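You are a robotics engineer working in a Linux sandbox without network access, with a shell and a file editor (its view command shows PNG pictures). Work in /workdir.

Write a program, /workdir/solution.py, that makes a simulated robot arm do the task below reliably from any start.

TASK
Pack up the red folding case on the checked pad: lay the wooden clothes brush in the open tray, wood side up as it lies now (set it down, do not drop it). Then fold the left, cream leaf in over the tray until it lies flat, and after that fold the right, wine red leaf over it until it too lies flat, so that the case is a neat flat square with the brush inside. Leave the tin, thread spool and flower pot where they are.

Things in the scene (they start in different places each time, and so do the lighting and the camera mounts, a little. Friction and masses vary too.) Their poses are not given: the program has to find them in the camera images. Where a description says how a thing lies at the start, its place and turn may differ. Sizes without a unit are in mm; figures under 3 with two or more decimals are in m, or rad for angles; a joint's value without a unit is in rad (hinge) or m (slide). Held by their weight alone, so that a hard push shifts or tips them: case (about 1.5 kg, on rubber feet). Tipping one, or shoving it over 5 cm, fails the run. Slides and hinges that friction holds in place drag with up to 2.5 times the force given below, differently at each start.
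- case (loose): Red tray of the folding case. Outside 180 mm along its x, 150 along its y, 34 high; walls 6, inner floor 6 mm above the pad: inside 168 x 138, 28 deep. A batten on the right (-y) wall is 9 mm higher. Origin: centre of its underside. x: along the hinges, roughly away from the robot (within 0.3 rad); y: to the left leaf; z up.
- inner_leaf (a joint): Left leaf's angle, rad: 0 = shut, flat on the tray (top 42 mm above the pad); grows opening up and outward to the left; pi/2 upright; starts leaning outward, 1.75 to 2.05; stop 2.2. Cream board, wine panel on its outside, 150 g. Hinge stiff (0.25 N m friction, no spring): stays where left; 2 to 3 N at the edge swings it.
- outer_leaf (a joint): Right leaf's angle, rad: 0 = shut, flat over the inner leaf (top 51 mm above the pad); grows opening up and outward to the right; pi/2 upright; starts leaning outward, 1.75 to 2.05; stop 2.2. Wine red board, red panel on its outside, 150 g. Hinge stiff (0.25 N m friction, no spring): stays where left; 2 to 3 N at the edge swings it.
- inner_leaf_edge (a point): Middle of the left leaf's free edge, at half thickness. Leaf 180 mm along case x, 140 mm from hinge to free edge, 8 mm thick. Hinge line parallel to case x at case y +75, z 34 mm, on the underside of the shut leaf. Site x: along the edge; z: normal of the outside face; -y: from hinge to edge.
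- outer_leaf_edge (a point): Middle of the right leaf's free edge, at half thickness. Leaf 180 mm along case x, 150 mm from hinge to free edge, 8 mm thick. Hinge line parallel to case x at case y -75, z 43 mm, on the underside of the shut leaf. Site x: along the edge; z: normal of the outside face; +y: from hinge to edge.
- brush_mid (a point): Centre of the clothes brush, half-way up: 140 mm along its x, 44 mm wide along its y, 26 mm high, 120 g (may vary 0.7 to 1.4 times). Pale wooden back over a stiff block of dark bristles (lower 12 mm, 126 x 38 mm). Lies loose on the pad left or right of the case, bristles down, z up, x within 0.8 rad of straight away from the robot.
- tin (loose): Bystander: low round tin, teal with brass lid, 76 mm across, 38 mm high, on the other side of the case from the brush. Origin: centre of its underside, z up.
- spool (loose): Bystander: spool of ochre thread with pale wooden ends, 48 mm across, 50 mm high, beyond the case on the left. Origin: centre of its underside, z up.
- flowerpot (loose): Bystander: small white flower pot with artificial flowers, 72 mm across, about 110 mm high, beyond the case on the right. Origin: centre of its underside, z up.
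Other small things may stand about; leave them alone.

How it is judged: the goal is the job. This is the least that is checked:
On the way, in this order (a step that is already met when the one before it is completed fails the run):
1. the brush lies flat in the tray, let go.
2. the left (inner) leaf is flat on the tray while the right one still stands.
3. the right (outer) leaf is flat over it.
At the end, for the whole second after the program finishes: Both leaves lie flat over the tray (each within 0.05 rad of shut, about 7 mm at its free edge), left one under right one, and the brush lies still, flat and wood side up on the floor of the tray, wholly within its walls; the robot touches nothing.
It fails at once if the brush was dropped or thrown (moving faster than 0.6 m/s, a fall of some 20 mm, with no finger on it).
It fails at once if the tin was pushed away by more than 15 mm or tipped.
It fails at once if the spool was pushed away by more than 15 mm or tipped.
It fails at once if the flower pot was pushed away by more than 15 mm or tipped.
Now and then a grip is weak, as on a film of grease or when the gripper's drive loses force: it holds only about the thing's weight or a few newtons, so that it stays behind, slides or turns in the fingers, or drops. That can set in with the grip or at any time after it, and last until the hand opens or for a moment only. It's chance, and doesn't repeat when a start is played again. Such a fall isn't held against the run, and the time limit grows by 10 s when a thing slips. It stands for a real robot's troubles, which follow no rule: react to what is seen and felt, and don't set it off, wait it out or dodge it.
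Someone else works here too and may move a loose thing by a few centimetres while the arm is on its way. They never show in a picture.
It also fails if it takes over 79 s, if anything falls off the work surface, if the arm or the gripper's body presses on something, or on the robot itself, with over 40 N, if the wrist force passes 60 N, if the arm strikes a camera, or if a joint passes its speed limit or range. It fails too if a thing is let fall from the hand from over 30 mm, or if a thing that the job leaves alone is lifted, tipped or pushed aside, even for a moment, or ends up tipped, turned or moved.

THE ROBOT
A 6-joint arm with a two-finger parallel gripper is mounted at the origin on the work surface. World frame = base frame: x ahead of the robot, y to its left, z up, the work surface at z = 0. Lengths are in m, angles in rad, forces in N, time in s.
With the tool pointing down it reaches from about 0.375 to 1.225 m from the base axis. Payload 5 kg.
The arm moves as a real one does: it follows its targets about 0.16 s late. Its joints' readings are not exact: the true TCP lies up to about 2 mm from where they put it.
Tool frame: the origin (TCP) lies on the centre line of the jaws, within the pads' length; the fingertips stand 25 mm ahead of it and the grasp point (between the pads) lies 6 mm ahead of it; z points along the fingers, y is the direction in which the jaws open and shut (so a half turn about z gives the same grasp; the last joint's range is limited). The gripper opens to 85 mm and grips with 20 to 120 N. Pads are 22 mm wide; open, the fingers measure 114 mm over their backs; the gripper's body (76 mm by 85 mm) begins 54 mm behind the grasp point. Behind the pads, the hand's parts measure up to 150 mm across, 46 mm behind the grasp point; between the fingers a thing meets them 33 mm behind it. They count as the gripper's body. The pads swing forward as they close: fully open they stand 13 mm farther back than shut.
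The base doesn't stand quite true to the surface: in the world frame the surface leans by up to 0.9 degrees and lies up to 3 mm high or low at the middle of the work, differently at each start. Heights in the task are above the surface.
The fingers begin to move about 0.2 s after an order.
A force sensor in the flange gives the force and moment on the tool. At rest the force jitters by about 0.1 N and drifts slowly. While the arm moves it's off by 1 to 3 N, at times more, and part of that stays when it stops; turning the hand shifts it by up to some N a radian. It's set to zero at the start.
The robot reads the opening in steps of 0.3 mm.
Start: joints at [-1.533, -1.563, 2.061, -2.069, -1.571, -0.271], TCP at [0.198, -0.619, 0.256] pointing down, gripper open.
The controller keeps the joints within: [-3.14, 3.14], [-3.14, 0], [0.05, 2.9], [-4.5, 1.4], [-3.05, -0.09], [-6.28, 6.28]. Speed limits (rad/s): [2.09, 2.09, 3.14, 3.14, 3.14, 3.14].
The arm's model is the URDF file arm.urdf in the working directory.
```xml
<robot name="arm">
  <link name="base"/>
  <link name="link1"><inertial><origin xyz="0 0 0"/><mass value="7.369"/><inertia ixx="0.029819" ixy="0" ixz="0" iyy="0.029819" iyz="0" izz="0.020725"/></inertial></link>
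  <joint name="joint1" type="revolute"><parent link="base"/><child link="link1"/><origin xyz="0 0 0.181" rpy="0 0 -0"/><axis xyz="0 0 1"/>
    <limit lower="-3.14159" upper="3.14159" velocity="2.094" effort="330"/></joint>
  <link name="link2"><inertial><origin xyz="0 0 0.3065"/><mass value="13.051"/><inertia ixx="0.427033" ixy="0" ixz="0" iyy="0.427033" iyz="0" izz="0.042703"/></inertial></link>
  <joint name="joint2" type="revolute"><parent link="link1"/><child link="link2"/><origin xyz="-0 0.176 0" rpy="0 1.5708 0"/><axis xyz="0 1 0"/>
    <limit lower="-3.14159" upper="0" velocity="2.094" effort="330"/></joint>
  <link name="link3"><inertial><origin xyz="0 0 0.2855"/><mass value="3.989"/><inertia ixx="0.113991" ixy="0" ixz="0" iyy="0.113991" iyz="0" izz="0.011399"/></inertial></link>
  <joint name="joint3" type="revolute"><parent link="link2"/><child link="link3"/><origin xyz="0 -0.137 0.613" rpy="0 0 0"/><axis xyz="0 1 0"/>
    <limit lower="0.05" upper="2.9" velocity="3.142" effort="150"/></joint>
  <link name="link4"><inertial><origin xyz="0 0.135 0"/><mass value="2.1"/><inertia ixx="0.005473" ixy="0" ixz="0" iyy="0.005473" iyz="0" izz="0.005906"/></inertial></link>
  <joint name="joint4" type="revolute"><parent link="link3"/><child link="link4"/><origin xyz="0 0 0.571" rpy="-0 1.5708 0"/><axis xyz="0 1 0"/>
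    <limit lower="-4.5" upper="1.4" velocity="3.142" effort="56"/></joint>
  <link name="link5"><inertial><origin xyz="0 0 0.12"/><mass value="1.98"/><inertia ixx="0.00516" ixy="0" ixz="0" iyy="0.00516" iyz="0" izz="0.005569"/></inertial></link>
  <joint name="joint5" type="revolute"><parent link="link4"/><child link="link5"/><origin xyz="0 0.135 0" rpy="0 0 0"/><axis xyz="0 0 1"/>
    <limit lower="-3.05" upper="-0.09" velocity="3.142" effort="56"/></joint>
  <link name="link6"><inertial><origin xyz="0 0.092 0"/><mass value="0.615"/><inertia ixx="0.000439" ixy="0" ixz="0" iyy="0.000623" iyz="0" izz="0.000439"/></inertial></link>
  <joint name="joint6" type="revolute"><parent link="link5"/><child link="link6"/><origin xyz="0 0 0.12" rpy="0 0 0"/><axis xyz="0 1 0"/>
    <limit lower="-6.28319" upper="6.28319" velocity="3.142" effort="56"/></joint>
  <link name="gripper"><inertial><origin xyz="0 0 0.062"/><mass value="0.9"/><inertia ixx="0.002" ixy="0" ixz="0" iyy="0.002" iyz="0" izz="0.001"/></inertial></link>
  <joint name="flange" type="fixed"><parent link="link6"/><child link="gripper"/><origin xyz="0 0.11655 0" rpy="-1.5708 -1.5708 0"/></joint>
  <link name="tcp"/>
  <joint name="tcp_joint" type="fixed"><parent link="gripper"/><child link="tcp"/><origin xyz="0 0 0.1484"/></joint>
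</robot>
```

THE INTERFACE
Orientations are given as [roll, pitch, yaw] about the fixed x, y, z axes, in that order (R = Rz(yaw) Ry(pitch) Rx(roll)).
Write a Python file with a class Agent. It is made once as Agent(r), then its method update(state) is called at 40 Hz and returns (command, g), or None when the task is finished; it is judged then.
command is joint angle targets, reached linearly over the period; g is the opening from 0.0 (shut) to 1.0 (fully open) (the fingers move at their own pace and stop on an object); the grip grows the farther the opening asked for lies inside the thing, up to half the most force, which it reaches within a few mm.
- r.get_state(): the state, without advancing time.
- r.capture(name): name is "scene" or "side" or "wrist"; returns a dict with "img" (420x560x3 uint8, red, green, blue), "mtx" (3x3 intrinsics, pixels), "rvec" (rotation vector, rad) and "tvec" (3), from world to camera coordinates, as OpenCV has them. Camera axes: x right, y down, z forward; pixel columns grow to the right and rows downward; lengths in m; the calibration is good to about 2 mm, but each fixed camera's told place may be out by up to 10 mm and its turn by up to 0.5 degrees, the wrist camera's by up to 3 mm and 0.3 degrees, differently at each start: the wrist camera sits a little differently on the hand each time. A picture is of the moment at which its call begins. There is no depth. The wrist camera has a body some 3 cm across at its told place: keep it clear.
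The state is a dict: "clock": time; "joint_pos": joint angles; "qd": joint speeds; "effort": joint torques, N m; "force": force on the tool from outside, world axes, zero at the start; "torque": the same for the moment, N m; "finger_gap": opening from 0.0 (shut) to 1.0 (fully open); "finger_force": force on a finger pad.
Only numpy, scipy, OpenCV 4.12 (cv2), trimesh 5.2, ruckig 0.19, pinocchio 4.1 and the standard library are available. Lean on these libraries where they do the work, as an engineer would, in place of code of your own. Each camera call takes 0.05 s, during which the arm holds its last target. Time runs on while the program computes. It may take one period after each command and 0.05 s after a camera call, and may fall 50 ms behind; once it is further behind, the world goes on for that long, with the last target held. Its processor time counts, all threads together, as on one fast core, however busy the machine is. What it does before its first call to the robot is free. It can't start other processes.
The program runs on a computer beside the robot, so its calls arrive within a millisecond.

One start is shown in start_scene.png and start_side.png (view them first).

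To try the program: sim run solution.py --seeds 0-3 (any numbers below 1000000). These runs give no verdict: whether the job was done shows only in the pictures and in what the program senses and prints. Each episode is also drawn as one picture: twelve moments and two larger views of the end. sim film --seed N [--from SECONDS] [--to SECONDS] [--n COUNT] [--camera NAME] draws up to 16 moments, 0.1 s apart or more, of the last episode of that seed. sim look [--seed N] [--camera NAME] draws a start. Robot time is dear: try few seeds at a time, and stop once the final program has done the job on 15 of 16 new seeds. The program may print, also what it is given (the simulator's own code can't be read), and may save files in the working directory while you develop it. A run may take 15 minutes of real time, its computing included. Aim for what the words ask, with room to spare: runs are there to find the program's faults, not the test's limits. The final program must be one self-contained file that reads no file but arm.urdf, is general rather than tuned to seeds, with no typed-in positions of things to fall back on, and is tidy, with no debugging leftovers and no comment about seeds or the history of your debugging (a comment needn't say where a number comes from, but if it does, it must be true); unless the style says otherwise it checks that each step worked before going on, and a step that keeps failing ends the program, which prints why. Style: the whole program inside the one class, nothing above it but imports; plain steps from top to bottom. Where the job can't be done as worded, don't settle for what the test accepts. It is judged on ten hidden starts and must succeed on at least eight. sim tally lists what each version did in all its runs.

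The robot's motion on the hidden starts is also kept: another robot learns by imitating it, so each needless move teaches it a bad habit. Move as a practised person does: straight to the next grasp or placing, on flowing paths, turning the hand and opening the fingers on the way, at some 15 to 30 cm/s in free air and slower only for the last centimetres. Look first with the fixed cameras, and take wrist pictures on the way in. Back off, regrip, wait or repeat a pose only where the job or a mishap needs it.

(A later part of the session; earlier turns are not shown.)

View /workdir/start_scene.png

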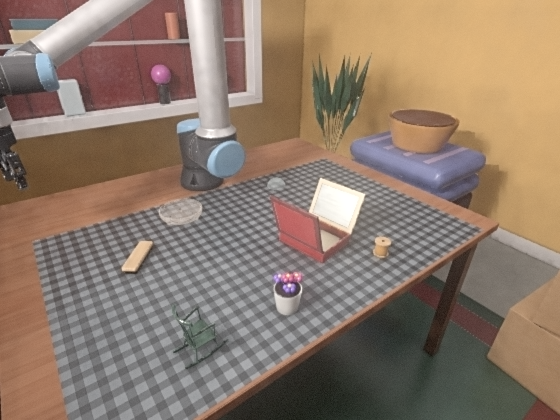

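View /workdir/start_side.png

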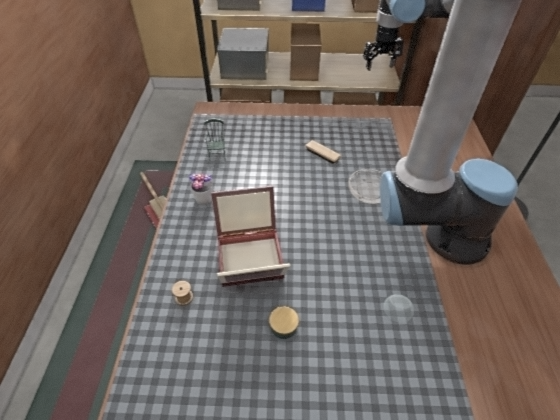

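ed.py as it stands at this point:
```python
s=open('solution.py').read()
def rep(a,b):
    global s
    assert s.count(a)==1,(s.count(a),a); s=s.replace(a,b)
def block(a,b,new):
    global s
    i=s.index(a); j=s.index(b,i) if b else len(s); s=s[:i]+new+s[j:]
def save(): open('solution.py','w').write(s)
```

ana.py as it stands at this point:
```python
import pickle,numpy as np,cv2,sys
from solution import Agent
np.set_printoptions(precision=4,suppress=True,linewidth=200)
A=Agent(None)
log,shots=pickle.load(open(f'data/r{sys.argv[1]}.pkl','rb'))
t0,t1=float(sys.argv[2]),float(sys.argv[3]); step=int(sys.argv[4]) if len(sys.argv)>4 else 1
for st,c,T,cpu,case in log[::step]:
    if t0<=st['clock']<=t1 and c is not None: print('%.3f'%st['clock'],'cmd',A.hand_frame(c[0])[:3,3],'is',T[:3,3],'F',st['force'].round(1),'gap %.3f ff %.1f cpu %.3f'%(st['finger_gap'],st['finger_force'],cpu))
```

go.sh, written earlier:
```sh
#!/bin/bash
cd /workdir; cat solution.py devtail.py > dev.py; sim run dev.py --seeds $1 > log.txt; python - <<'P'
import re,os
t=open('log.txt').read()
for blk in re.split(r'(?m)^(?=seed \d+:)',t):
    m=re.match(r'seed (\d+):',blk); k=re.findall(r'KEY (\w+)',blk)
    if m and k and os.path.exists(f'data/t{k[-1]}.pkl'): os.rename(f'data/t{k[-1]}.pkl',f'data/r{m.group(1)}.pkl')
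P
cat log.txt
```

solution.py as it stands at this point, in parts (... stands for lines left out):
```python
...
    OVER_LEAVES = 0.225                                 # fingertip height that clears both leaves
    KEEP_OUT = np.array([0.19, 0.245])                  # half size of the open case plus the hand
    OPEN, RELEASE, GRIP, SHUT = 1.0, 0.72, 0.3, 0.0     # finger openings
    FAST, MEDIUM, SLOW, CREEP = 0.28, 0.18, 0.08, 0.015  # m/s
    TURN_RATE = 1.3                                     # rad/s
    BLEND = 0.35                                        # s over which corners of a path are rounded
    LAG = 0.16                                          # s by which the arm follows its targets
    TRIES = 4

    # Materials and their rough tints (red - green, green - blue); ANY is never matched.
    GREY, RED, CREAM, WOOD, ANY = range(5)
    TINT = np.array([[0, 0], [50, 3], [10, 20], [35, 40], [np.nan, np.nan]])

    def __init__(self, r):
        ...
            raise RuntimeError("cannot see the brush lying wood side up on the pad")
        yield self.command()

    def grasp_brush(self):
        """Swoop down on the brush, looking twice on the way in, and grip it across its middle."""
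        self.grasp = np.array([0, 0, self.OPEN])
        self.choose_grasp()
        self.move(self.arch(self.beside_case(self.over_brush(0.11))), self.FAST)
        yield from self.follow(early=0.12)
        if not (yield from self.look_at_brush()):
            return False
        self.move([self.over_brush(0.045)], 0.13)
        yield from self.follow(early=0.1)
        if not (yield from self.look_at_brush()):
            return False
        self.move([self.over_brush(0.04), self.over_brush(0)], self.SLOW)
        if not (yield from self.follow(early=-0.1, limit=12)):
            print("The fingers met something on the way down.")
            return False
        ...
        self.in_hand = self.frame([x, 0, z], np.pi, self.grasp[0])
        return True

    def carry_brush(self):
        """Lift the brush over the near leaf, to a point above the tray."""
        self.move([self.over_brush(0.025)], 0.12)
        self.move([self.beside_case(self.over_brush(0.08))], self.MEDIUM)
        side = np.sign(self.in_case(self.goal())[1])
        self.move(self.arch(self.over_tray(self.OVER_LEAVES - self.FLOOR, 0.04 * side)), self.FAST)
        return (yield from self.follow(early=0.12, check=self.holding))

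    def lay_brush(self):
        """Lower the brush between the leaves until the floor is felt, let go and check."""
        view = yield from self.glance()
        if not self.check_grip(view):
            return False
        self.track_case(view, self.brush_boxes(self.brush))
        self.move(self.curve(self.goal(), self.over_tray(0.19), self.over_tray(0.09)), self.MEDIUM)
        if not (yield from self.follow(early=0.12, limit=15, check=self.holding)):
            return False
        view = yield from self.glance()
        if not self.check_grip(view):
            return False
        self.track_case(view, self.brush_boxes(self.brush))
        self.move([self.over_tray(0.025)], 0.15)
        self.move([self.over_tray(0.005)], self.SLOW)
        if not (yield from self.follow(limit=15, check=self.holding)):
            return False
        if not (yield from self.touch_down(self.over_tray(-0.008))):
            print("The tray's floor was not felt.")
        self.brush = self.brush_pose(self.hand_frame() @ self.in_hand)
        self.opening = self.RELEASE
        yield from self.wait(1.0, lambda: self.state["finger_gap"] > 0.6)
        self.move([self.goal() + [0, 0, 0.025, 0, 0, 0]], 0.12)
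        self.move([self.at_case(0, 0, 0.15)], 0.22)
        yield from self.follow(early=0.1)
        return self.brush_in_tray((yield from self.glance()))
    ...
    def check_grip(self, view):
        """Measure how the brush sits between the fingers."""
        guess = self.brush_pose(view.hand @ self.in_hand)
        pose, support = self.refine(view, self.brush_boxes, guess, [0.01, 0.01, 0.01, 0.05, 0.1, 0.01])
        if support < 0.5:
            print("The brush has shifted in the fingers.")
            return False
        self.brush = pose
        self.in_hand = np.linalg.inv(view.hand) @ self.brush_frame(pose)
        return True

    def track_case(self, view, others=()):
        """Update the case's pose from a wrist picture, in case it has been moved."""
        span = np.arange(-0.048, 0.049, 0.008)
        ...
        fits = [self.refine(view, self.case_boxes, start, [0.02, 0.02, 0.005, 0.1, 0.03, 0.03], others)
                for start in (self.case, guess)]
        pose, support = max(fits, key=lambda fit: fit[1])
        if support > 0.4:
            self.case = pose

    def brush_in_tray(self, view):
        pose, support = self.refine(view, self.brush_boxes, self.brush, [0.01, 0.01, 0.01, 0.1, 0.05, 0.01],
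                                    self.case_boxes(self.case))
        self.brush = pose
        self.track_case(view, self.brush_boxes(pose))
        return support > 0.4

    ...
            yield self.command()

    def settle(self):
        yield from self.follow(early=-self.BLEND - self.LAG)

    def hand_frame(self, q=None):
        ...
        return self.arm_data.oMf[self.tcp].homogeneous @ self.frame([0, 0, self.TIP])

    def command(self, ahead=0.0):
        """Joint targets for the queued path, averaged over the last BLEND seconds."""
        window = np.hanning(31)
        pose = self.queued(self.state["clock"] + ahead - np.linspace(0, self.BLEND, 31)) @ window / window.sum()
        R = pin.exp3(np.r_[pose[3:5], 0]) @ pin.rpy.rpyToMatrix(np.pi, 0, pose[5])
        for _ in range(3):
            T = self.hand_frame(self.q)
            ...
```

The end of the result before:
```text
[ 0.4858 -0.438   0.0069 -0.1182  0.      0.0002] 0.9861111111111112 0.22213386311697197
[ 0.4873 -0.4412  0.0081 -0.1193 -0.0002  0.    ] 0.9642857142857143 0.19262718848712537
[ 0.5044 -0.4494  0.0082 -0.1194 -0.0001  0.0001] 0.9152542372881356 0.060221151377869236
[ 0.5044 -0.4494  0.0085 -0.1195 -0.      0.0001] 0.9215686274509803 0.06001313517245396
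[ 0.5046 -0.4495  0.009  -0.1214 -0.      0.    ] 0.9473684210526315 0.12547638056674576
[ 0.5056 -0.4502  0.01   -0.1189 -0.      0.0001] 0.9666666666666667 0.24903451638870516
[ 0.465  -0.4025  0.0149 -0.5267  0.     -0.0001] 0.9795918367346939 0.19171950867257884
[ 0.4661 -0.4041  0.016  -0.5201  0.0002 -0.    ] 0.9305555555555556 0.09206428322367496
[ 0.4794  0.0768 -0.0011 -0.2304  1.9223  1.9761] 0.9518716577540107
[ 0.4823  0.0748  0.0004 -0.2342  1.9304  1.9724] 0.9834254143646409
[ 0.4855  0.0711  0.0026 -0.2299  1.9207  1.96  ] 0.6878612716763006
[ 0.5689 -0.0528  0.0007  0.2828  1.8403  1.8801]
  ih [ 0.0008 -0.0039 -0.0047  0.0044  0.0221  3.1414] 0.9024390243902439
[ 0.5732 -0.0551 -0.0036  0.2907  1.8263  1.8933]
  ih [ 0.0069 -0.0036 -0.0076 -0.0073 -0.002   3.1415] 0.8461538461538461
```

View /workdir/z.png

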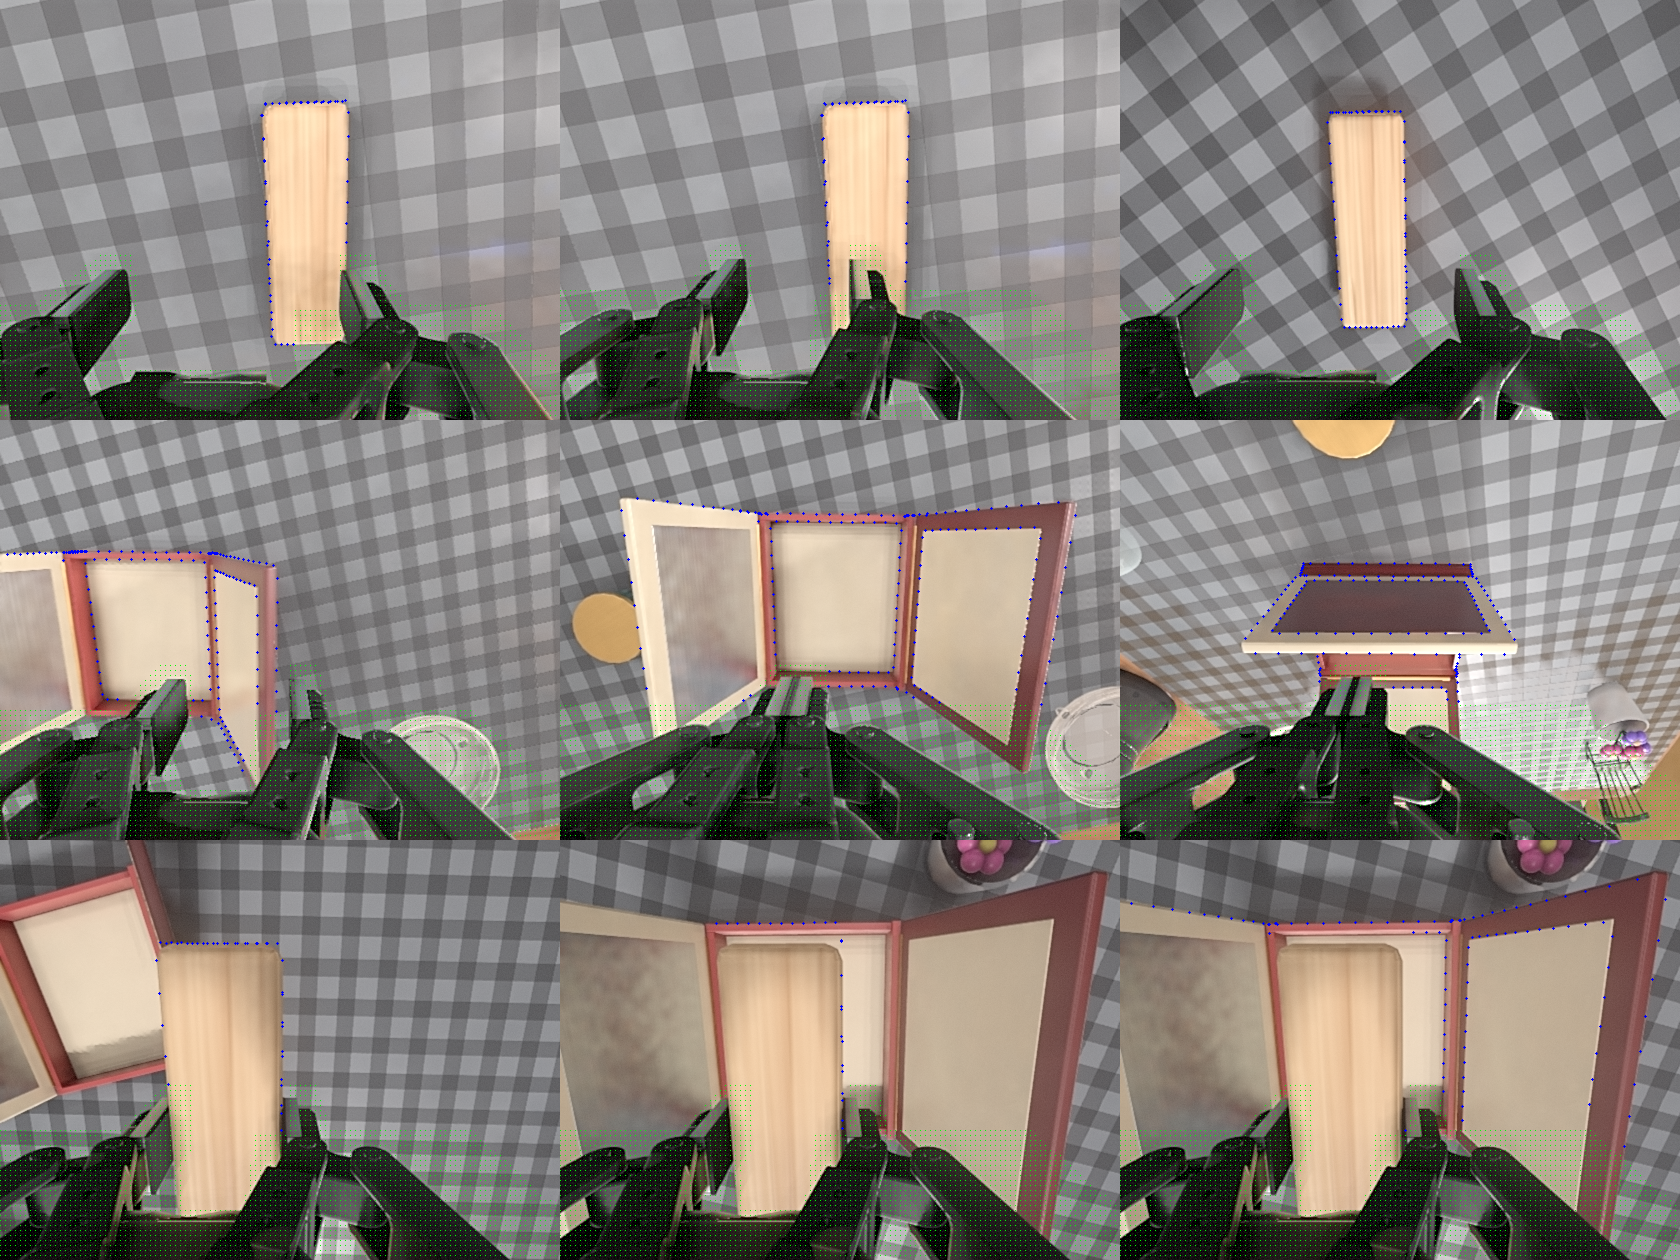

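```bash
cd /workdir; python - <<'E'
from ed import *
rep("[10, 20], [35, 40]","[10, 20], [27, 45]")
rep('''        window = np.hanning(31)
        pose = self.queued(self.state["clock"] + ahead - np.linspace(0, self.BLEND, 31)) @ window / window.sum()
''','''        ages, window = np.linspace(0, self.BLEND, 41), np.hanning(41) ** 2
        window = window + self.LEAD * np.gradient(window, ages)
        pose = self.queued(self.state["clock"] + ahead - ages) @ window / window.sum()
''')
rep('"""Joint targets for the queued path, averaged over the last BLEND seconds."""','"""Joint targets: the queued path averaged over the last BLEND seconds, plus LEAD times its speed."""')
rep("BLEND = 0.35 ","BLEND = 0.45 ")
rep("    LAG = 0.16                                          # s by which the arm follows its targets\n","    LEAD = 0.1                                          # s of the arm's lag that the targets make up for\n")
rep("early=-self.BLEND - self.LAG","early=-self.BLEND - 0.1")
rep("0.28, 0.18, 0.08, 0.015 ","0.28, 0.18, 0.08, 0.008 ")
block('    def grasp_brush(','        if not (yield from self.follow(early=-0.1','''    def grasp_brush(self):
        """Swoop down on the brush, looking twice on the way in, and grip it across its middle."""
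        self.grasp = np.array([0, 0, self.OPEN])
        self.choose_grasp()
        self.move(self.arch(self.beside_case(self.over_brush(0.11))), self.FAST)
        yield from self.follow(early=0.2)
        if not (yield from self.look_at_brush()):
            return False
        self.move([self.over_brush(0.04)], 0.14)
        yield from self.follow(early=0.2)
        if not (yield from self.look_at_brush()):
            return False
        self.move([self.over_brush(0.025), self.over_brush(0)], self.SLOW)
''')
block('    def carry_brush(','        self.brush = self.brush_pose(self.hand_frame() @','''    def carry_brush(self):
        """Lift the brush over the near leaf, to a point above the tray."""
        self.move([self.over_brush(0.025)], 0.12)
        self.move([self.beside_case(self.over_brush(0.08))], self.MEDIUM)
        if not (yield from self.follow(early=0.15, check=self.holding)):
            return False
        if not self.check_grip((yield from self.glance())):
            return False
        side = np.sign(self.in_case(self.goal())[1])
        self.move(self.arch(self.over_tray(self.OVER_LEAVES - self.FLOOR, 0.04 * side)), self.FAST)
        return (yield from self.follow(early=0.15, check=self.holding))

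    def lay_brush(self):
        """Lower the brush between the leaves until the floor is felt, let go and check."""
        view = yield from self.glance()
        self.track_case(view, self.brush_boxes(self.brush_pose(view.hand @ self.in_hand)))
        if not self.check_grip(view):
            return False
        self.move(self.curve(self.goal(), self.over_tray(0.19), self.over_tray(0.08)), self.MEDIUM)
        if not (yield from self.follow(early=0.15, limit=15, check=self.holding)):
            return False
        view = yield from self.glance()
        self.track_case(view, self.brush_boxes(self.brush_pose(view.hand @ self.in_hand)), keep_within=0.008)
        if not self.check_grip(view):
            return False
        self.move([self.over_tray(0.025)], 0.15)
        self.move([self.over_tray(0.005)], self.SLOW)
        if not (yield from self.follow(limit=15, check=self.holding)):
            return False
        if not (yield from self.touch_down(self.over_tray(-0.008))):
            print("The tray's floor was not felt.")
''')
rep("[0.01, 0.01, 0.01, 0.05, 0.1, 0.01])\n        if support < 0.5:\n            print(\"The brush has","[0.01, 0.01, 0.01, 0.05, 0.1, 0.01],\n                                    self.case_boxes(self.case))\n        if support < 0.5:\n            print(\"The brush has")
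rep("def track_case(self, view, others=()):","def track_case(self, view, others=(), keep_within=0.0):")
rep("        if support > 0.4:\n            self.case = pose","        if support > 0.5 and np.linalg.norm((pose - self.case)[:4] * [1, 1, 0, 0.1]) > keep_within:\n            self.case = pose")
rep("self.track_case(view, self.brush_boxes(pose))","self.track_case(view, self.brush_boxes(pose), keep_within=0.008)")
save()
E
python t4.py | tail -4; ./go.sh 1
```

```text
[ 0.5689 -0.0529  0.0008  0.2829  1.8404  1.8798]
  ih [ 0.0007 -0.0039 -0.0051  0.0057  0.0162  3.1414] 0.9047619047619048
[ 0.5732 -0.0551 -0.0036  0.2907  1.8263  1.8933]
  ih [ 0.0004 -0.0037 -0.007  -0.0042  0.0211  3.1415] 0.8333333333333334
seed 1: ran (20.23 s, 0.36 s of it while the program computed)
  peaks (forces smoothed over 0.04 s; joint_speed as a share of its limit): {'wrist_N': 24.44, 'joint_speed': 0.38}
  printed:
     1.76 brush [ 0.4652 -0.4023  0.0144 -0.5268  0.     -0.0001] 0.98 tipz 0.196
     1.76 brush [ 0.4652 -0.4022  0.0144 -0.5265  0.     -0.0001] 0.98 tipz 0.196
     2.26 brush [ 0.466  -0.4042  0.0161 -0.52    0.0002 -0.    ] 0.94 tipz 0.114
     2.26 brush [ 0.466  -0.4042  0.0161 -0.52    0.0002 -0.0001] 0.94 tipz 0.114
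     3.96 brush [ 0.4684 -0.4011  0.0224 -0.5231 -0.0185  0.0003] 0.90 tipz 0.020
          in hand [-0.0004  0.     -0.0067  0.     -0.      3.1416] -> [ 0.0009 -0.0037 -0.0025  0.003   0.0196  3.1414]
     5.48 case_ [ 0.5689 -0.0529  0.0007  0.2817  1.8354  1.8764] 0.79 tipz 0.231
     5.48 case_ [ 0.5689 -0.0529  0.0007  0.2817  1.8354  1.8764] 0.79 tipz 0.231
     5.48 brush [ 0.5429 -0.2023  0.2333  0.0485 -0.0075 -0.003 ] 0.90 tipz 0.231
          in hand [ 0.0009 -0.0037 -0.0025  0.003   0.0196  3.1414] -> [ 0.0009 -0.004  -0.0018  0.0078  0.0217  3.1413]
     6.28 case_ [ 0.5729 -0.0546 -0.0002  0.2891  1.8273  1.8802] 0.85 tipz 0.174
     6.28 case_ [ 0.5729 -0.0546 -0.0002  0.2891  1.8273  1.8802] 0.85 tipz 0.174
     6.28 brush [ 0.5712 -0.0602  0.1772  0.2848  0.0002  0.    ] 0.88 tipz 0.174
          in hand [ 0.0009 -0.004  -0.0018  0.0078  0.0217  3.1413] -> [ 0.0005 -0.004  -0.0032  0.0015  0.0212  3.1411]
     8.23 touch True dz to nominal -0.0020 [-2.9124  6.5563  4.9521]
     9.16 brush [ 0.5687 -0.054   0.0192  0.2866  0.0408 -0.0006] 0.94 tipz 0.069
     9.16 case_ [ 0.5731 -0.0544  0.0012  0.2888  1.8352  1.8842] 0.70 tipz 0.069
     9.16 case_ [ 0.5731 -0.0544  0.0012  0.2888  1.8352  1.8842] 0.70 tipz 0.069
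    13.31 touch True dz to nominal 0.0006 [-8.6263  2.5891 15.965 ]
    13.88 case_ [ 0.5718 -0.0605  0.0006  0.2867 -0.0003  1.8764] 0.96 tipz 0.089
    13.88 case_ [ 0.5692 -0.0515  0.0002  0.2864  0.0062  1.8764] 0.68 tipz 0.089
    17.76 touch True dz to nominal 0.0008 [-8.8325 13.493   9.9783]
    18.31 case_ [ 0.5723 -0.0606  0.0023  0.2825 -0.0003 -0.0194] 0.64 tipz 0.092
    18.31 case_ [ 0.5727 -0.0612  0.0003  0.2902 -0.0003  0.0003] 0.51 tipz 0.092
    Done: the brush is in the tray and both leaves lie flat.
    KEY 01cc7a56
seed 1 drawn, picture: /workdir/pics/film_51_1.png
1 run
```

View /workdir/pics/film_51_1.png

```bash
cd /workdir; python ana.py 1 6.8 8.9 2; echo; python ana.py 1 10.0 13.7 3; echo;python ana.py 1 13.1 13.6 1; echo; python ana.py 1 14.8 18.2 3
```

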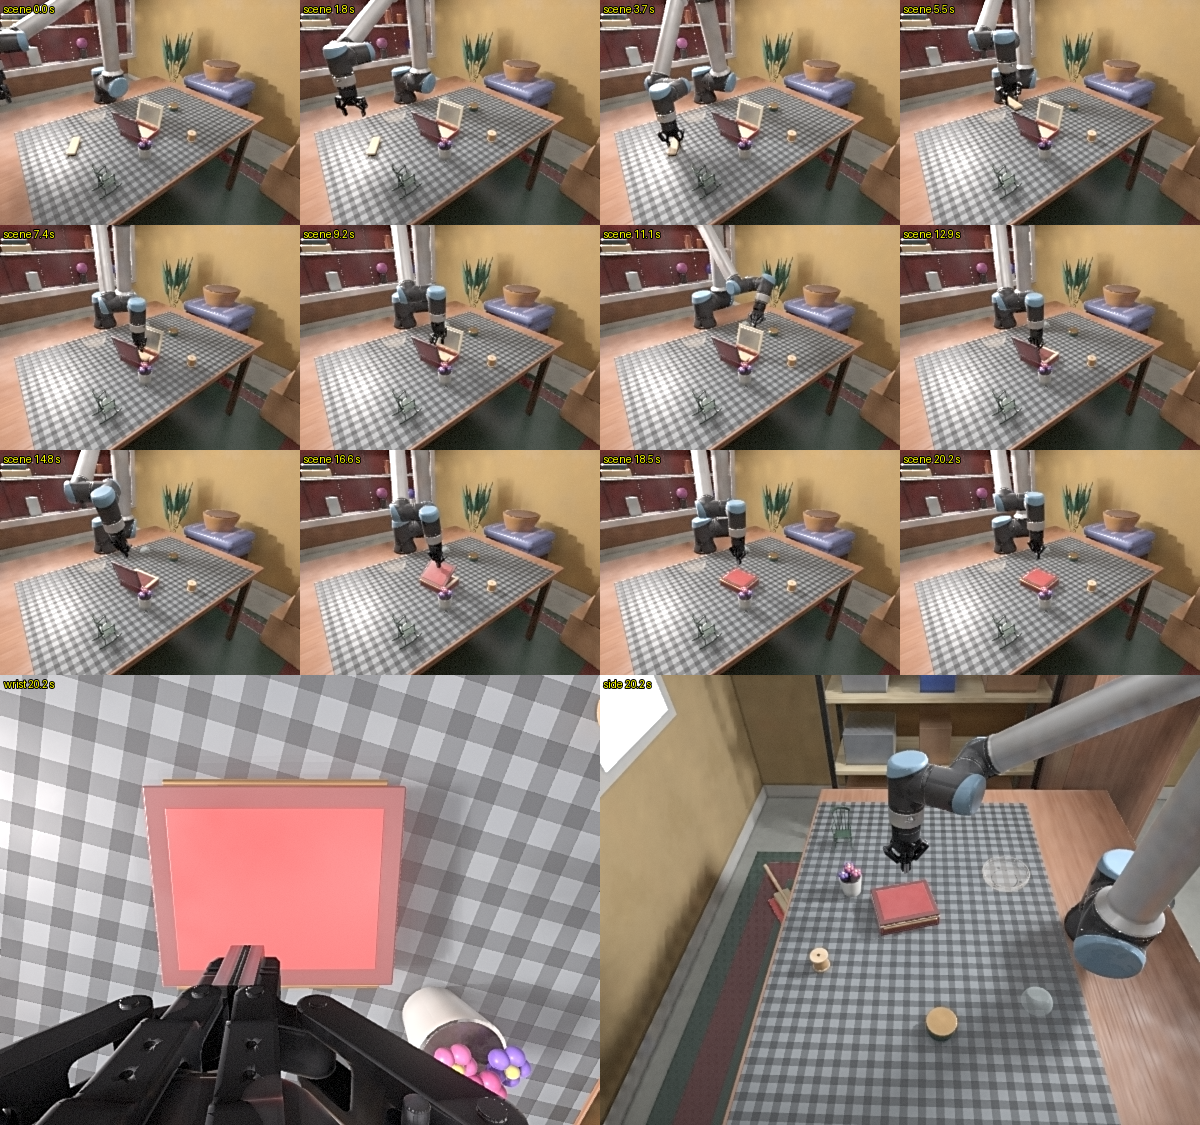

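```text
6.808 cmd [ 0.5694 -0.0569  0.0565] is [ 0.5693 -0.0569  0.0828] F [ 1.1  7.6 -2.7] gap 0.499 ff 61.4 cpu 0.000
6.858 cmd [ 0.5695 -0.0569  0.0491] is [ 0.5693 -0.0569  0.0753] F [ 1.5  7.9 -1.7] gap 0.499 ff 61.4 cpu 0.000
6.908 cmd [ 0.5695 -0.0569  0.042 ] is [ 0.5694 -0.0569  0.0679] F [ 0.4  6.8 -1.9] gap 0.499 ff 61.4 cpu 0.000
6.958 cmd [ 0.5695 -0.0569  0.0362] is [ 0.5695 -0.0569  0.0605] F [ 0.1  7.6 -1.2] gap 0.499 ff 61.4 cpu 0.000
7.008 cmd [ 0.5695 -0.0569  0.0318] is [ 0.5694 -0.0569  0.0532] F [ 0.6  6.6 -2. ] gap 0.499 ff 61.4 cpu 0.000
7.058 cmd [ 0.5695 -0.0569  0.0285] is [ 0.5695 -0.0569  0.0464] F [ 1.3  6.6 -2.4] gap 0.499 ff 61.4 cpu 0.000
7.108 cmd [ 0.5695 -0.0569  0.0252] is [ 0.5694 -0.0569  0.0404] F [ 0.7  8.1 -1.7] gap 0.499 ff 61.4 cpu 0.000
7.158 cmd [ 0.5695 -0.0569  0.022 ] is [ 0.5693 -0.0569  0.0354] F [ 0.7  7.9 -2.4] gap 0.499 ff 61.4 cpu 0.000
7.208 cmd [ 0.5695 -0.0569  0.0198] is [ 0.5693 -0.0568  0.0312] F [ 0.7  6.7 -2.1] gap 0.499 ff 61.4 cpu 0.000
7.258 cmd [ 0.5695 -0.0569  0.0192] is [ 0.5693 -0.0568  0.0275] F [ 1.   6.5 -2. ] gap 0.499 ff 61.4 cpu 0.000
7.308 cmd [ 0.5695 -0.0569  0.0195] is [ 0.5693 -0.0568  0.0244] F [ 0.8  6.6 -1.7] gap 0.499 ff 61.4 cpu 0.001
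7.358 cmd [ 0.5695 -0.0569  0.0198] is [ 0.5693 -0.0568  0.022 ] F [ 0.4  6.6 -1.7] gap 0.499 ff 61.4 cpu 0.000
7.408 cmd [ 0.5695 -0.0569  0.0197] is [ 0.5692 -0.0568  0.0207] F [ 1.   6.4 -1.7] gap 0.499 ff 61.4 cpu 0.000
7.458 cmd [ 0.5695 -0.0569  0.0193] is [ 0.5693 -0.0568  0.0201] F [ 1.1  6.7 -1.3] gap 0.499 ff 61.4 cpu 0.000
7.508 cmd [ 0.5695 -0.0569  0.0189] is [ 0.5693 -0.0568  0.0199] F [ 0.7  6.7 -1.2] gap 0.499 ff 61.4 cpu 0.000
7.558 cmd [ 0.5695 -0.0569  0.0185] is [ 0.5693 -0.0568  0.0196] F [ 0.9  6.7 -1.4] gap 0.499 ff 61.4 cpu 0.000
7.608 cmd [ 0.5695 -0.0569  0.0181] is [ 0.5694 -0.0568  0.0193] F [ 0.9  7.1 -1.5] gap 0.499 ff 61.4 cpu 0.000
7.658 cmd [ 0.5695 -0.0569  0.0177] is [ 0.5694 -0.0569  0.019 ] F [ 0.6  6.7 -1.1] gap 0.499 ff 61.4 cpu 0.000
7.708 cmd [ 0.5695 -0.0569  0.0173] is [ 0.5694 -0.0569  0.0186] F [ 1.3  7.  -1.3] gap 0.499 ff 61.4 cpu 0.000
7.758 cmd [ 0.5695 -0.0569  0.0169] is [ 0.5694 -0.0568  0.0182] F [ 1.3  6.5 -1.2] gap 0.499 ff 61.4 cpu 0.000
7.808 cmd [ 0.5695 -0.0569  0.0165] is [ 0.5694 -0.0568  0.0178] F [ 1.3  7.1 -1.2] gap 0.499 ff 61.4 cpu 0.000
7.858 cmd [ 0.5695 -0.0569  0.0161] is [ 0.5694 -0.0568  0.0174] F [ 1.3  6.8 -1.5] gap 0.499 ff 61.4 cpu 0.000
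7.908 cmd [ 0.5695 -0.0569  0.0157] is [ 0.5694 -0.0568  0.017 ] F [ 1.4  6.7 -1.4] gap 0.499 ff 61.4 cpu 0.000
7.958 cmd [ 0.5695 -0.0569  0.0153] is [ 0.5694 -0.0568  0.0166] F [ 1.4  6.7 -1.5] gap 0.499 ff 61.4 cpu 0.001
8.008 cmd [ 0.5695 -0.0569  0.0149] is [ 0.5694 -0.0568  0.0162] F [ 1.2  6.9 -1.2] gap 0.499 ff 61.4 cpu 0.000
8.058 cmd [ 0.5695 -0.0569  0.0145] is [ 0.5694 -0.0569  0.0159] F [ 0.9  7.2 -1. ] gap 0.499 ff 61.4 cpu 0.000
8.108 cmd [ 0.5695 -0.0569  0.0141] is [ 0.5694 -0.0568  0.0154] F [ 1.3  6.8 -1.3] gap 0.499 ff 61.4 cpu 0.001
8.158 cmd [ 0.5695 -0.0569  0.0137] is [ 0.5694 -0.0569  0.0151] F [0.2 6.8 0.9] gap 0.499 ff 61.6 cpu 0.000
8.208 cmd [ 0.5695 -0.0569  0.0133] is [ 0.5694 -0.0569  0.0147] F [-2.   6.6  3.4] gap 0.499 ff 61.9 cpu 0.000
8.258 cmd [ 0.5694 -0.0569  0.0145] is [ 0.5694 -0.0569  0.0143] F [-4.5  5.9  7.2] gap 0.499 ff 62.3 cpu 0.001
8.308 cmd [ 0.5694 -0.0569  0.0145] is [ 0.5694 -0.0569  0.0141] F [-7.2  6.6 13.2] gap 0.499 ff 63.1 cpu 0.000
8.358 cmd [ 0.5694 -0.0569  0.0145] is [ 0.5694 -0.057   0.0142] F [-3.9  6.1  7.8] gap 0.499 ff 62.4 cpu 0.000
8.408 cmd [ 0.5694 -0.0569  0.0145] is [ 0.5694 -0.0569  0.0144] F [-2.6  6.6  5.7] gap 0.499 ff 62.2 cpu 0.000
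8.458 cmd [ 0.5694 -0.0569  0.0145] is [ 0.5694 -0.0569  0.0145] F [1.2 7.  0.6] gap 0.527 ff 0.0 cpu 0.000
8.508 cmd [ 0.5694 -0.0569  0.0145] is [ 0.5694 -0.0569  0.0145] F [1.  6.7 0.5] gap 0.612 ff 0.0 cpu 0.000
8.558 cmd [ 0.5694 -0.0569  0.0145] is [ 0.5694 -0.0569  0.0145] F [1.  6.6 0.2] gap 0.697 ff 0.0 cpu 0.000
8.608 cmd [ 0.5694 -0.0569  0.0148] is [ 0.5694 -0.0568  0.0145] F [1.1 6.9 0.4] gap 0.718 ff 0.0 cpu 0.000
8.658 cmd [ 0.5694 -0.0569  0.0165] is [ 0.5694 -0.0569  0.0145] F [1.  6.8 0.2] gap 0.721 ff 0.0 cpu 0.000
8.708 cmd [ 0.5694 -0.0569  0.0206] is [ 0.5693 -0.0569  0.0146] F [ 1.1  6.7 -0.1] gap 0.721 ff 0.0 cpu 0.000
8.758 cmd [ 0.5694 -0.0569  0.0271] is [ 0.5693 -0.0568  0.0153] F [ 1.4  7.  -0.5] gap 0.721 ff 0.0 cpu 0.000
8.808 cmd [ 0.5694 -0.0569  0.0346] is [ 0.5692 -0.0568  0.0171] F [ 1.4  6.9 -1. ] gap 0.721 ff 0.0 cpu 0.000
8.858 cmd [ 0.5694 -0.0568  0.0426] is [ 0.5691 -0.0568  0.0205] F [ 0.9  6.3 -0.9] gap 0.721 ff 0.0 cpu 0.000

10.058 cmd [0.5536 0.0002 0.204 ] is [ 0.5598 -0.0208  0.1966] F [-0.7  9.1  0.2] gap 0.000 ff 0.0 cpu 0.001
10.133 cmd [0.5506 0.0105 0.2055] is [ 0.5573 -0.0123  0.2001] F [-1.2  8.5 -0.1] gap 0.000 ff 0.0 cpu 0.000
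10.208 cmd [0.5474 0.0215 0.2061] is [ 0.5546 -0.0029  0.2026] F [-2.2  8.3  0.6] gap 0.000 ff 0.0 cpu 0.000
10.283 cmd [0.5441 0.033  0.2056] is [0.5517 0.0071 0.2044] F [-1.6  8.  -0.3] gap 0.000 ff 0.0 cpu 0.000
10.358 cmd [0.5406 0.0452 0.2037] is [0.5487 0.0178 0.2052] F [-2.4  8.9 -0.4] gap 0.000 ff 0.0 cpu 0.000
10.433 cmd [0.5369 0.0579 0.2001] is [0.5454 0.0291 0.2049] F [-3.8  9.2  0.1] gap 0.000 ff 0.0 cpu 0.000
10.508 cmd [0.5331 0.0711 0.194 ] is [0.542  0.041  0.2033] F [-3.2  7.8 -1.8] gap 0.000 ff 0.0 cpu 0.001
10.583 cmd [0.5293 0.084  0.1845] is [0.5384 0.0535 0.2002] F [-4.3  9.9 -1.6] gap 0.000 ff 0.0 cpu 0.000
10.658 cmd [0.5264 0.0942 0.1713] is [0.5347 0.0663 0.1946] F [-5.8  8.8 -1.2] gap 0.000 ff 0.0 cpu 0.000
10.733 cmd [0.525  0.099  0.1558] is [0.5313 0.0787 0.186 ] F [-6.4  9.9 -2.1] gap 0.000 ff 0.0 cpu 0.000
10.808 cmd [0.5259 0.0959 0.1439] is [0.5284 0.0889 0.1742] F [-7.3 11.8 -2.7] gap 0.000 ff 0.0 cpu 0.000
10.883 cmd [0.5287 0.0861 0.1405] is [0.5266 0.0944 0.1608] F [-6.8 11.1 -3.9] gap 0.000 ff 0.0 cpu 0.000
10.958 cmd [0.5319 0.0751 0.1406] is [0.5265 0.0935 0.1498] F [-6.6 11.5 -3. ] gap 0.000 ff 0.0 cpu 0.000
11.033 cmd [0.5349 0.0646 0.1415] is [0.5283 0.0873 0.1442] F [-6.8  9.9 -3. ] gap 0.000 ff 0.0 cpu 0.000
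11.108 cmd [0.5382 0.0534 0.1443] is [0.5309 0.0782 0.1419] F [-6.5  9.8 -3.1] gap 0.000 ff 0.0 cpu 0.000
11.183 cmd [0.5413 0.0425 0.1469] is [0.5338 0.0681 0.142 ] F [-6.6 10.2 -3.2] gap 0.000 ff 0.0 cpu 0.000
11.258 cmd [0.5444 0.0317 0.1478] is [0.5369 0.0575 0.1436] F [-8.9 17.1  1.9] gap -0.000 ff 2.9 cpu 0.001
11.333 cmd [0.5476 0.0209 0.1471] is [0.5402 0.0469 0.1456] F [-9.7 16.6  2.9] gap -0.000 ff 2.8 cpu 0.000
11.408 cmd [0.5507 0.0102 0.1452] is [0.5435 0.036  0.1468] F [-8.6 14.9  2.2] gap -0.000 ff 2.8 cpu 0.000
11.483 cmd [ 0.5537 -0.0003  0.1423] is [0.5467 0.0251 0.1468] F [-8.7 14.3  3.9] gap -0.000 ff 2.8 cpu 0.000
11.558 cmd [ 0.5566 -0.0104  0.1383] is [0.5499 0.0144 0.1455] F [-8.6 13.1  5.2] gap -0.000 ff 2.8 cpu 0.000
11.633 cmd [ 0.5595 -0.0202  0.1332] is [0.553  0.0038 0.1431] F [-9.  12.4  5.7] gap -0.000 ff 2.8 cpu 0.000
11.708 cmd [ 0.5621 -0.0293  0.1271] is [ 0.556  -0.0065  0.1395] F [-7.9 11.   5.8] gap -0.000 ff 2.8 cpu 0.000
11.783 cmd [ 0.5646 -0.0378  0.1201] is [ 0.5589 -0.0163  0.1349] F [-7.  11.3  6.3] gap -0.000 ff 2.8 cpu 0.000
11.858 cmd [ 0.5668 -0.0455  0.1122] is [ 0.5616 -0.0257  0.1293] F [-8.2 10.5  7.6] gap -0.000 ff 2.8 cpu 0.000
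11.933 cmd [ 0.5688 -0.0524  0.1034] is [ 0.5642 -0.0344  0.1226] F [-6.8  8.9  8.2] gap -0.000 ff 2.8 cpu 0.000
12.008 cmd [ 0.5705 -0.0584  0.094 ] is [ 0.5665 -0.0424  0.1151] F [-5.6  6.9  7.5] gap -0.000 ff 2.8 cpu 0.000
12.083 cmd [ 0.5719 -0.0633  0.0839] is [ 0.5687 -0.0497  0.1068] F [-6.   7.4  6.3] gap -0.000 ff 2.8 cpu 0.000
12.158 cmd [ 0.573  -0.0671  0.0736] is [ 0.5705 -0.056   0.0976] F [-6.1  6.7  7.1] gap -0.000 ff 2.8 cpu 0.000
12.233 cmd [ 0.5737 -0.0694  0.0648] is [ 0.572  -0.0614  0.0879] F [-6.5  6.1  7.9] gap -0.000 ff 2.8 cpu 0.000
12.308 cmd [ 0.574  -0.0703  0.0589] is [ 0.5732 -0.0656  0.0781] F [-5.1  4.   6.7] gap -0.000 ff 2.8 cpu 0.000
12.383 cmd [ 0.5741 -0.0708  0.054 ] is [ 0.574  -0.0685  0.0695] F [-4.9  2.7  6. ] gap -0.000 ff 2.8 cpu 0.000
12.458 cmd [ 0.5742 -0.0712  0.0487] is [ 0.5744 -0.0701  0.0626] F [-5.3  3.3  6.9] gap -0.000 ff 2.8 cpu 0.000
12.533 cmd [ 0.5743 -0.0713  0.0456] is [ 0.5747 -0.071   0.0568] F [-5.5  2.5  6.7] gap -0.000 ff 2.8 cpu 0.000
12.608 cmd [ 0.5742 -0.0712  0.0456] is [ 0.5748 -0.0715  0.0518] F [-5.   2.4  6. ] gap -0.000 ff 2.8 cpu 0.000
12.683 cmd [ 0.5742 -0.0711  0.046 ] is [ 0.5748 -0.0718  0.0485] F [-4.7  1.9  5.9] gap -0.000 ff 2.7 cpu 0.000
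12.758 cmd [ 0.5742 -0.0711  0.0455] is [ 0.5749 -0.0718  0.0472] F [-5.2  1.9  6.1] gap -0.000 ff 2.8 cpu 0.000
12.833 cmd [ 0.5742 -0.0711  0.0449] is [ 0.5749 -0.0718  0.0467] F [-5.2  2.1  6. ] gap 0.000 ff 2.8 cpu 0.000
12.908 cmd [ 0.5742 -0.0711  0.0443] is [ 0.5749 -0.0718  0.0463] F [-5.1  1.7  5.8] gap 0.000 ff 2.8 cpu 0.000
12.983 cmd [ 0.5742 -0.0711  0.0437] is [ 0.5749 -0.0718  0.0457] F [-5.   1.5  5.9] gap 0.000 ff 2.8 cpu 0.001
13.058 cmd [ 0.5742 -0.0711  0.0431] is [ 0.5749 -0.0718  0.0452] F [-5.6  1.2  6.3] gap 0.000 ff 2.8 cpu 0.000
13.133 cmd [ 0.5742 -0.0711  0.0425] is [ 0.5749 -0.0718  0.0446] F [-5.2  1.   6.7] gap 0.000 ff 2.9 cpu 0.001
13.208 cmd [ 0.5742 -0.0711  0.0419] is [ 0.5749 -0.0718  0.044 ] F [-5.5  0.9  6.9] gap 0.000 ff 3.0 cpu 0.000
13.283 cmd [ 0.5742 -0.0711  0.0413] is [ 0.5749 -0.0718  0.0434] F [-5.7  1.2  9.4] gap 0.000 ff 4.7 cpu 0.000
13.358 cmd [ 0.5749 -0.0718  0.0433] is [ 0.5751 -0.0719  0.0431] F [-13.8   4.7  26.3] gap 0.000 ff 13.0 cpu 0.000
13.433 cmd [ 0.5749 -0.0718  0.0441] is [ 0.5751 -0.072   0.0433] F [-13.    6.   16.5] gap 0.000 ff 8.0 cpu 0.000
13.508 cmd [ 0.5749 -0.0718  0.0494] is [ 0.5751 -0.072   0.0435] F [-8.3  5.6  5.5] gap 0.000 ff 2.5 cpu 0.000
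13.583 cmd [ 0.5748 -0.0712  0.0611] is [ 0.5749 -0.0718  0.0448] F [-6.3  7.8 -0.9] gap 0.000 ff 0.0 cpu 0.000
13.658 cmd [ 0.5741 -0.0691  0.0774] is [ 0.5746 -0.0716  0.0495] F [-5.   7.8 -1.4] gap 0.000 ff 0.0 cpu 0.000

13.108 cmd [ 0.5742 -0.0711  0.0427] is [ 0.5749 -0.0718  0.0448] F [-5.4  2.5  6.4] gap 0.000 ff 2.9 cpu 0.000
13.133 cmd [ 0.5742 -0.0711  0.0425] is [ 0.5749 -0.0718  0.0446] F [-5.2  1.   6.7] gap 0.000 ff 2.9 cpu 0.001
13.158 cmd [ 0.5742 -0.0711  0.0423] is [ 0.5749 -0.0718  0.0444] F [-5.7  1.7  6.2] gap 0.000 ff 2.9 cpu 0.001
13.183 cmd [ 0.5742 -0.0711  0.0421] is [ 0.5749 -0.0718  0.0442] F [-5.3  1.2  6.4] gap 0.000 ff 3.0 cpu 0.000
13.208 cmd [ 0.5742 -0.0711  0.0419] is [ 0.5749 -0.0718  0.044 ] F [-5.5  0.9  6.9] gap 0.000 ff 3.0 cpu 0.000
13.233 cmd [ 0.5742 -0.0711  0.0417] is [ 0.5749 -0.0718  0.0438] F [-5.4  1.9  6.6] gap 0.000 ff 3.0 cpu 0.000
13.258 cmd [ 0.5742 -0.0711  0.0415] is [ 0.5749 -0.0718  0.0436] F [-5.2  1.3  6.4] gap 0.000 ff 3.1 cpu 0.000
13.283 cmd [ 0.5742 -0.0711  0.0413] is [ 0.5749 -0.0718  0.0434] F [-5.7  1.2  9.4] gap 0.000 ff 4.7 cpu 0.000
13.308 cmd [ 0.5749 -0.0718  0.0433] is [ 0.5749 -0.0718  0.0433] F [-8.6  2.6 16. ] gap 0.000 ff 7.7 cpu 0.000
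13.333 cmd [ 0.5749 -0.0718  0.0433] is [ 0.575  -0.0719  0.0432] F [-11.6   3.8  21.5] gap 0.000 ff 10.5 cpu 0.000
13.358 cmd [ 0.5749 -0.0718  0.0433] is [ 0.5751 -0.0719  0.0431] F [-13.8   4.7  26.3] gap 0.000 ff 13.0 cpu 0.000
13.383 cmd [ 0.5749 -0.0718  0.0433] is [ 0.5751 -0.072   0.0431] F [-15.1   6.3  25.4] gap 0.000 ff 12.5 cpu 0.000
13.408 cmd [ 0.5749 -0.0718  0.0436] is [ 0.5751 -0.072   0.0432] F [-14.5   5.9  20.7] gap 0.000 ff 10.2 cpu 0.000
13.433 cmd [ 0.5749 -0.0718  0.0441] is [ 0.5751 -0.072   0.0433] F [-13.    6.   16.5] gap 0.000 ff 8.0 cpu 0.000
13.458 cmd [ 0.5749 -0.0718  0.0452] is [ 0.5751 -0.072   0.0433] F [-11.3   5.9  13. ] gap 0.000 ff 6.2 cpu 0.000
13.483 cmd [ 0.5749 -0.0718  0.047 ] is [ 0.5751 -0.072   0.0434] F [-10.2   5.5   9.7] gap 0.000 ff 4.6 cpu 0.000
13.508 cmd [ 0.5749 -0.0718  0.0494] is [ 0.5751 -0.072   0.0435] F [-8.3  5.6  5.5] gap 0.000 ff 2.5 cpu 0.000
13.533 cmd [ 0.5749 -0.0717  0.0526] is [ 0.575  -0.072   0.0437] F [-5.5  7.9  0.3] gap 0.000 ff 0.1 cpu 0.000
13.558 cmd [ 0.5749 -0.0716  0.0565] is [ 0.5749 -0.0719  0.044 ] F [-5.6  8.1 -0.3] gap 0.000 ff 0.0 cpu 0.000
13.583 cmd [ 0.5748 -0.0712  0.0611] is [ 0.5749 -0.0718  0.0448] F [-6.3  7.8 -0.9] gap 0.000 ff 0.0 cpu 0.000

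14.833 cmd [ 0.6091 -0.1874  0.2107] is [ 0.5987 -0.1509  0.2202] F [-5.2  6.7  2. ] gap 0.000 ff 0.0 cpu 0.000
14.908 cmd [ 0.6131 -0.2009  0.2021] is [ 0.6033 -0.1665  0.2171] F [-5.   5.9  3. ] gap 0.000 ff 0.0 cpu 0.000
14.983 cmd [ 0.6165 -0.2121  0.1903] is [ 0.6078 -0.1814  0.2119] F [-4.9  5.2  3.3] gap 0.000 ff 0.0 cpu 0.000
15.058 cmd [ 0.6185 -0.2189  0.1755] is [ 0.6119 -0.1952  0.2041] F [-4.4  5.9  3. ] gap 0.000 ff 0.0 cpu 0.000
15.133 cmd [ 0.6184 -0.2184  0.162 ] is [ 0.6153 -0.2068  0.1933] F [-4.7  3.8  2.5] gap 0.000 ff 0.0 cpu 0.000
15.208 cmd [ 0.6159 -0.2099  0.1566] is [ 0.6174 -0.2143  0.1802] F [-5.   2.6  0.6] gap 0.000 ff 0.0 cpu 0.001
15.283 cmd [ 0.6125 -0.1986  0.1568] is [ 0.6175 -0.2154  0.1681] F [-4.6  3.9  0.2] gap 0.000 ff 0.0 cpu 0.000
15.358 cmd [ 0.6094 -0.188   0.1578] is [ 0.6157 -0.21    0.1609] F [-4.2  3.6  0.8] gap 0.000 ff 0.0 cpu 0.000
15.433 cmd [ 0.6062 -0.1772  0.1608] is [ 0.6132 -0.2014  0.1584] F [-5.1  4.3  2.2] gap 0.000 ff 0.0 cpu 0.000
15.508 cmd [ 0.603  -0.1663  0.1644] is [ 0.6104 -0.1914  0.1585] F [-4.5  5.4  1.1] gap 0.000 ff 0.0 cpu 0.000
15.583 cmd [ 0.5998 -0.1556  0.1663] is [ 0.6074 -0.181   0.1604] F [-4.5  1.1  3.2] gap -0.000 ff 1.9 cpu 0.001
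15.658 cmd [ 0.5967 -0.1448  0.1667] is [ 0.6046 -0.1708  0.1634] F [-4.3  1.4  4.9] gap 0.000 ff 1.9 cpu 0.000
15.733 cmd [ 0.5935 -0.134   0.166 ] is [ 0.6016 -0.16    0.1655] F [-3.5  2.4  4.7] gap 0.000 ff 1.9 cpu 0.000
15.808 cmd [ 0.5903 -0.1233  0.1643] is [ 0.5984 -0.1492  0.1664] F [-3.   2.4  5.1] gap 0.000 ff 1.9 cpu 0.000
15.883 cmd [ 0.5872 -0.1128  0.1616] is [ 0.5953 -0.1384  0.1662] F [-3.8  2.5  6.2] gap 0.000 ff 1.9 cpu 0.000
15.958 cmd [ 0.5842 -0.1025  0.1579] is [ 0.5921 -0.1277  0.1649] F [-4.   2.9  7.1] gap 0.000 ff 1.8 cpu 0.001
16.033 cmd [ 0.5813 -0.0927  0.1532] is [ 0.589  -0.1171  0.1625] F [-4.8  3.3  6.4] gap 0.000 ff 1.8 cpu 0.001
16.108 cmd [ 0.5785 -0.0833  0.1476] is [ 0.586  -0.1068  0.1592] F [-5.3  3.2  5.9] gap 0.000 ff 1.8 cpu 0.000
16.183 cmd [ 0.5759 -0.0745  0.141 ] is [ 0.583  -0.0968  0.1548] F [-5.5  5.8  6.8] gap 0.000 ff 1.8 cpu 0.000
16.258 cmd [ 0.5735 -0.0663  0.1336] is [ 0.5802 -0.0872  0.1495] F [-4.5  6.   6.8] gap 0.000 ff 1.8 cpu 0.000
16.333 cmd [ 0.5713 -0.0588  0.1255] is [ 0.5776 -0.0782  0.1433] F [-4.7  6.   7.4] gap 0.000 ff 1.8 cpu 0.000
16.408 cmd [ 0.5693 -0.0521  0.1166] is [ 0.5751 -0.0698  0.1362] F [-4.8  6.9  6.4] gap 0.000 ff 1.8 cpu 0.000
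16.483 cmd [ 0.5676 -0.0463  0.107 ] is [ 0.5728 -0.0621  0.1283] F [-6.   7.2  6.1] gap -0.000 ff 1.7 cpu 0.001
16.558 cmd [ 0.5662 -0.0414  0.097 ] is [ 0.5707 -0.0551  0.1196] F [-5.6  7.8  4.9] gap -0.000 ff 1.7 cpu 0.000
16.633 cmd [ 0.565  -0.0375  0.0866] is [ 0.5689 -0.049   0.1103] F [-5.6  8.9  5.6] gap -0.000 ff 1.7 cpu 0.000
16.708 cmd [ 0.5643 -0.0351  0.0776] is [ 0.5673 -0.0438  0.1004] F [-6.   9.7  5.3] gap -0.000 ff 1.7 cpu 0.000
16.783 cmd [ 0.564  -0.034   0.0716] is [ 0.566  -0.0396  0.0904] F [-6.1 10.1  4.5] gap -0.000 ff 1.7 cpu 0.000
16.858 cmd [ 0.5638 -0.0334  0.0667] is [ 0.565  -0.0365  0.0816] F [-5.2 10.9  3.4] gap -0.000 ff 1.6 cpu 0.000
16.933 cmd [ 0.5637 -0.0329  0.0611] is [ 0.5644 -0.0348  0.0748] F [-5.6 10.5  4.8] gap -0.000 ff 1.6 cpu 0.000
17.008 cmd [ 0.5636 -0.0326  0.0563] is [ 0.5641 -0.0338  0.0689] F [-6.3 10.2  4.4] gap -0.000 ff 1.6 cpu 0.000
17.083 cmd [ 0.5636 -0.0326  0.0547] is [ 0.5638 -0.0331  0.0633] F [-6.6 10.5  3.3] gap -0.000 ff 1.6 cpu 0.000
17.158 cmd [ 0.5636 -0.0327  0.0552] is [ 0.5637 -0.0326  0.0588] F [-5.3 11.7  3.3] gap -0.000 ff 1.6 cpu 0.000
17.233 cmd [ 0.5636 -0.0328  0.0552] is [ 0.5635 -0.0324  0.0564] F [-5.4 11.2  3.2] gap -0.000 ff 1.6 cpu 0.000
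17.308 cmd [ 0.5636 -0.0328  0.0546] is [ 0.5636 -0.0325  0.0556] F [-6.2 11.5  3.3] gap -0.000 ff 1.6 cpu 0.000
17.383 cmd [ 0.5636 -0.0328  0.054 ] is [ 0.5636 -0.0326  0.0553] F [-6.7 11.2  3.3] gap -0.000 ff 1.6 cpu 0.000
17.458 cmd [ 0.5636 -0.0328  0.0534] is [ 0.5636 -0.0326  0.0548] F [-6.5 10.9  4. ] gap -0.000 ff 1.7 cpu 0.000
17.533 cmd [ 0.5636 -0.0327  0.0528] is [ 0.5636 -0.0326  0.0542] F [-6.6 11.6  3.7] gap -0.000 ff 1.7 cpu 0.000
17.608 cmd [ 0.5636 -0.0327  0.0522] is [ 0.5637 -0.0326  0.0537] F [-7.3 11.7  3.9] gap -0.000 ff 1.7 cpu 0.000
17.683 cmd [ 0.5636 -0.0327  0.0516] is [ 0.5636 -0.0326  0.0531] F [-7.3 11.9  3.8] gap -0.000 ff 1.8 cpu 0.000
17.758 cmd [ 0.5636 -0.0325  0.0525] is [ 0.5636 -0.0325  0.0525] F [-8.8 13.5 10. ] gap -0.000 ff 4.9 cpu 0.001
17.833 cmd [ 0.5636 -0.0325  0.0526] is [ 0.5638 -0.0325  0.0523] F [-14.3  14.9  19.9] gap -0.000 ff 9.8 cpu 0.000
17.908 cmd [ 0.5636 -0.0325  0.0544] is [ 0.5637 -0.0324  0.0524] F [-10.5  12.6  11. ] gap -0.000 ff 5.3 cpu 0.000
17.983 cmd [ 0.5637 -0.0327  0.0618] is [ 0.5636 -0.0325  0.0528] F [-5.8  8.3 -0.2] gap 0.000 ff 0.1 cpu 0.000
18.058 cmd [ 0.5641 -0.0343  0.0752] is [ 0.5635 -0.0325  0.055 ] F [-5.2  8.4 -1.1] gap 0.000 ff 0.0 cpu 0.000
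18.133 cmd [ 0.5654 -0.0385  0.092 ] is [ 0.5634 -0.0329  0.0613] F [-5.8  8.8 -1.5] gap 0.000 ff 0.0 cpu 0.000
```

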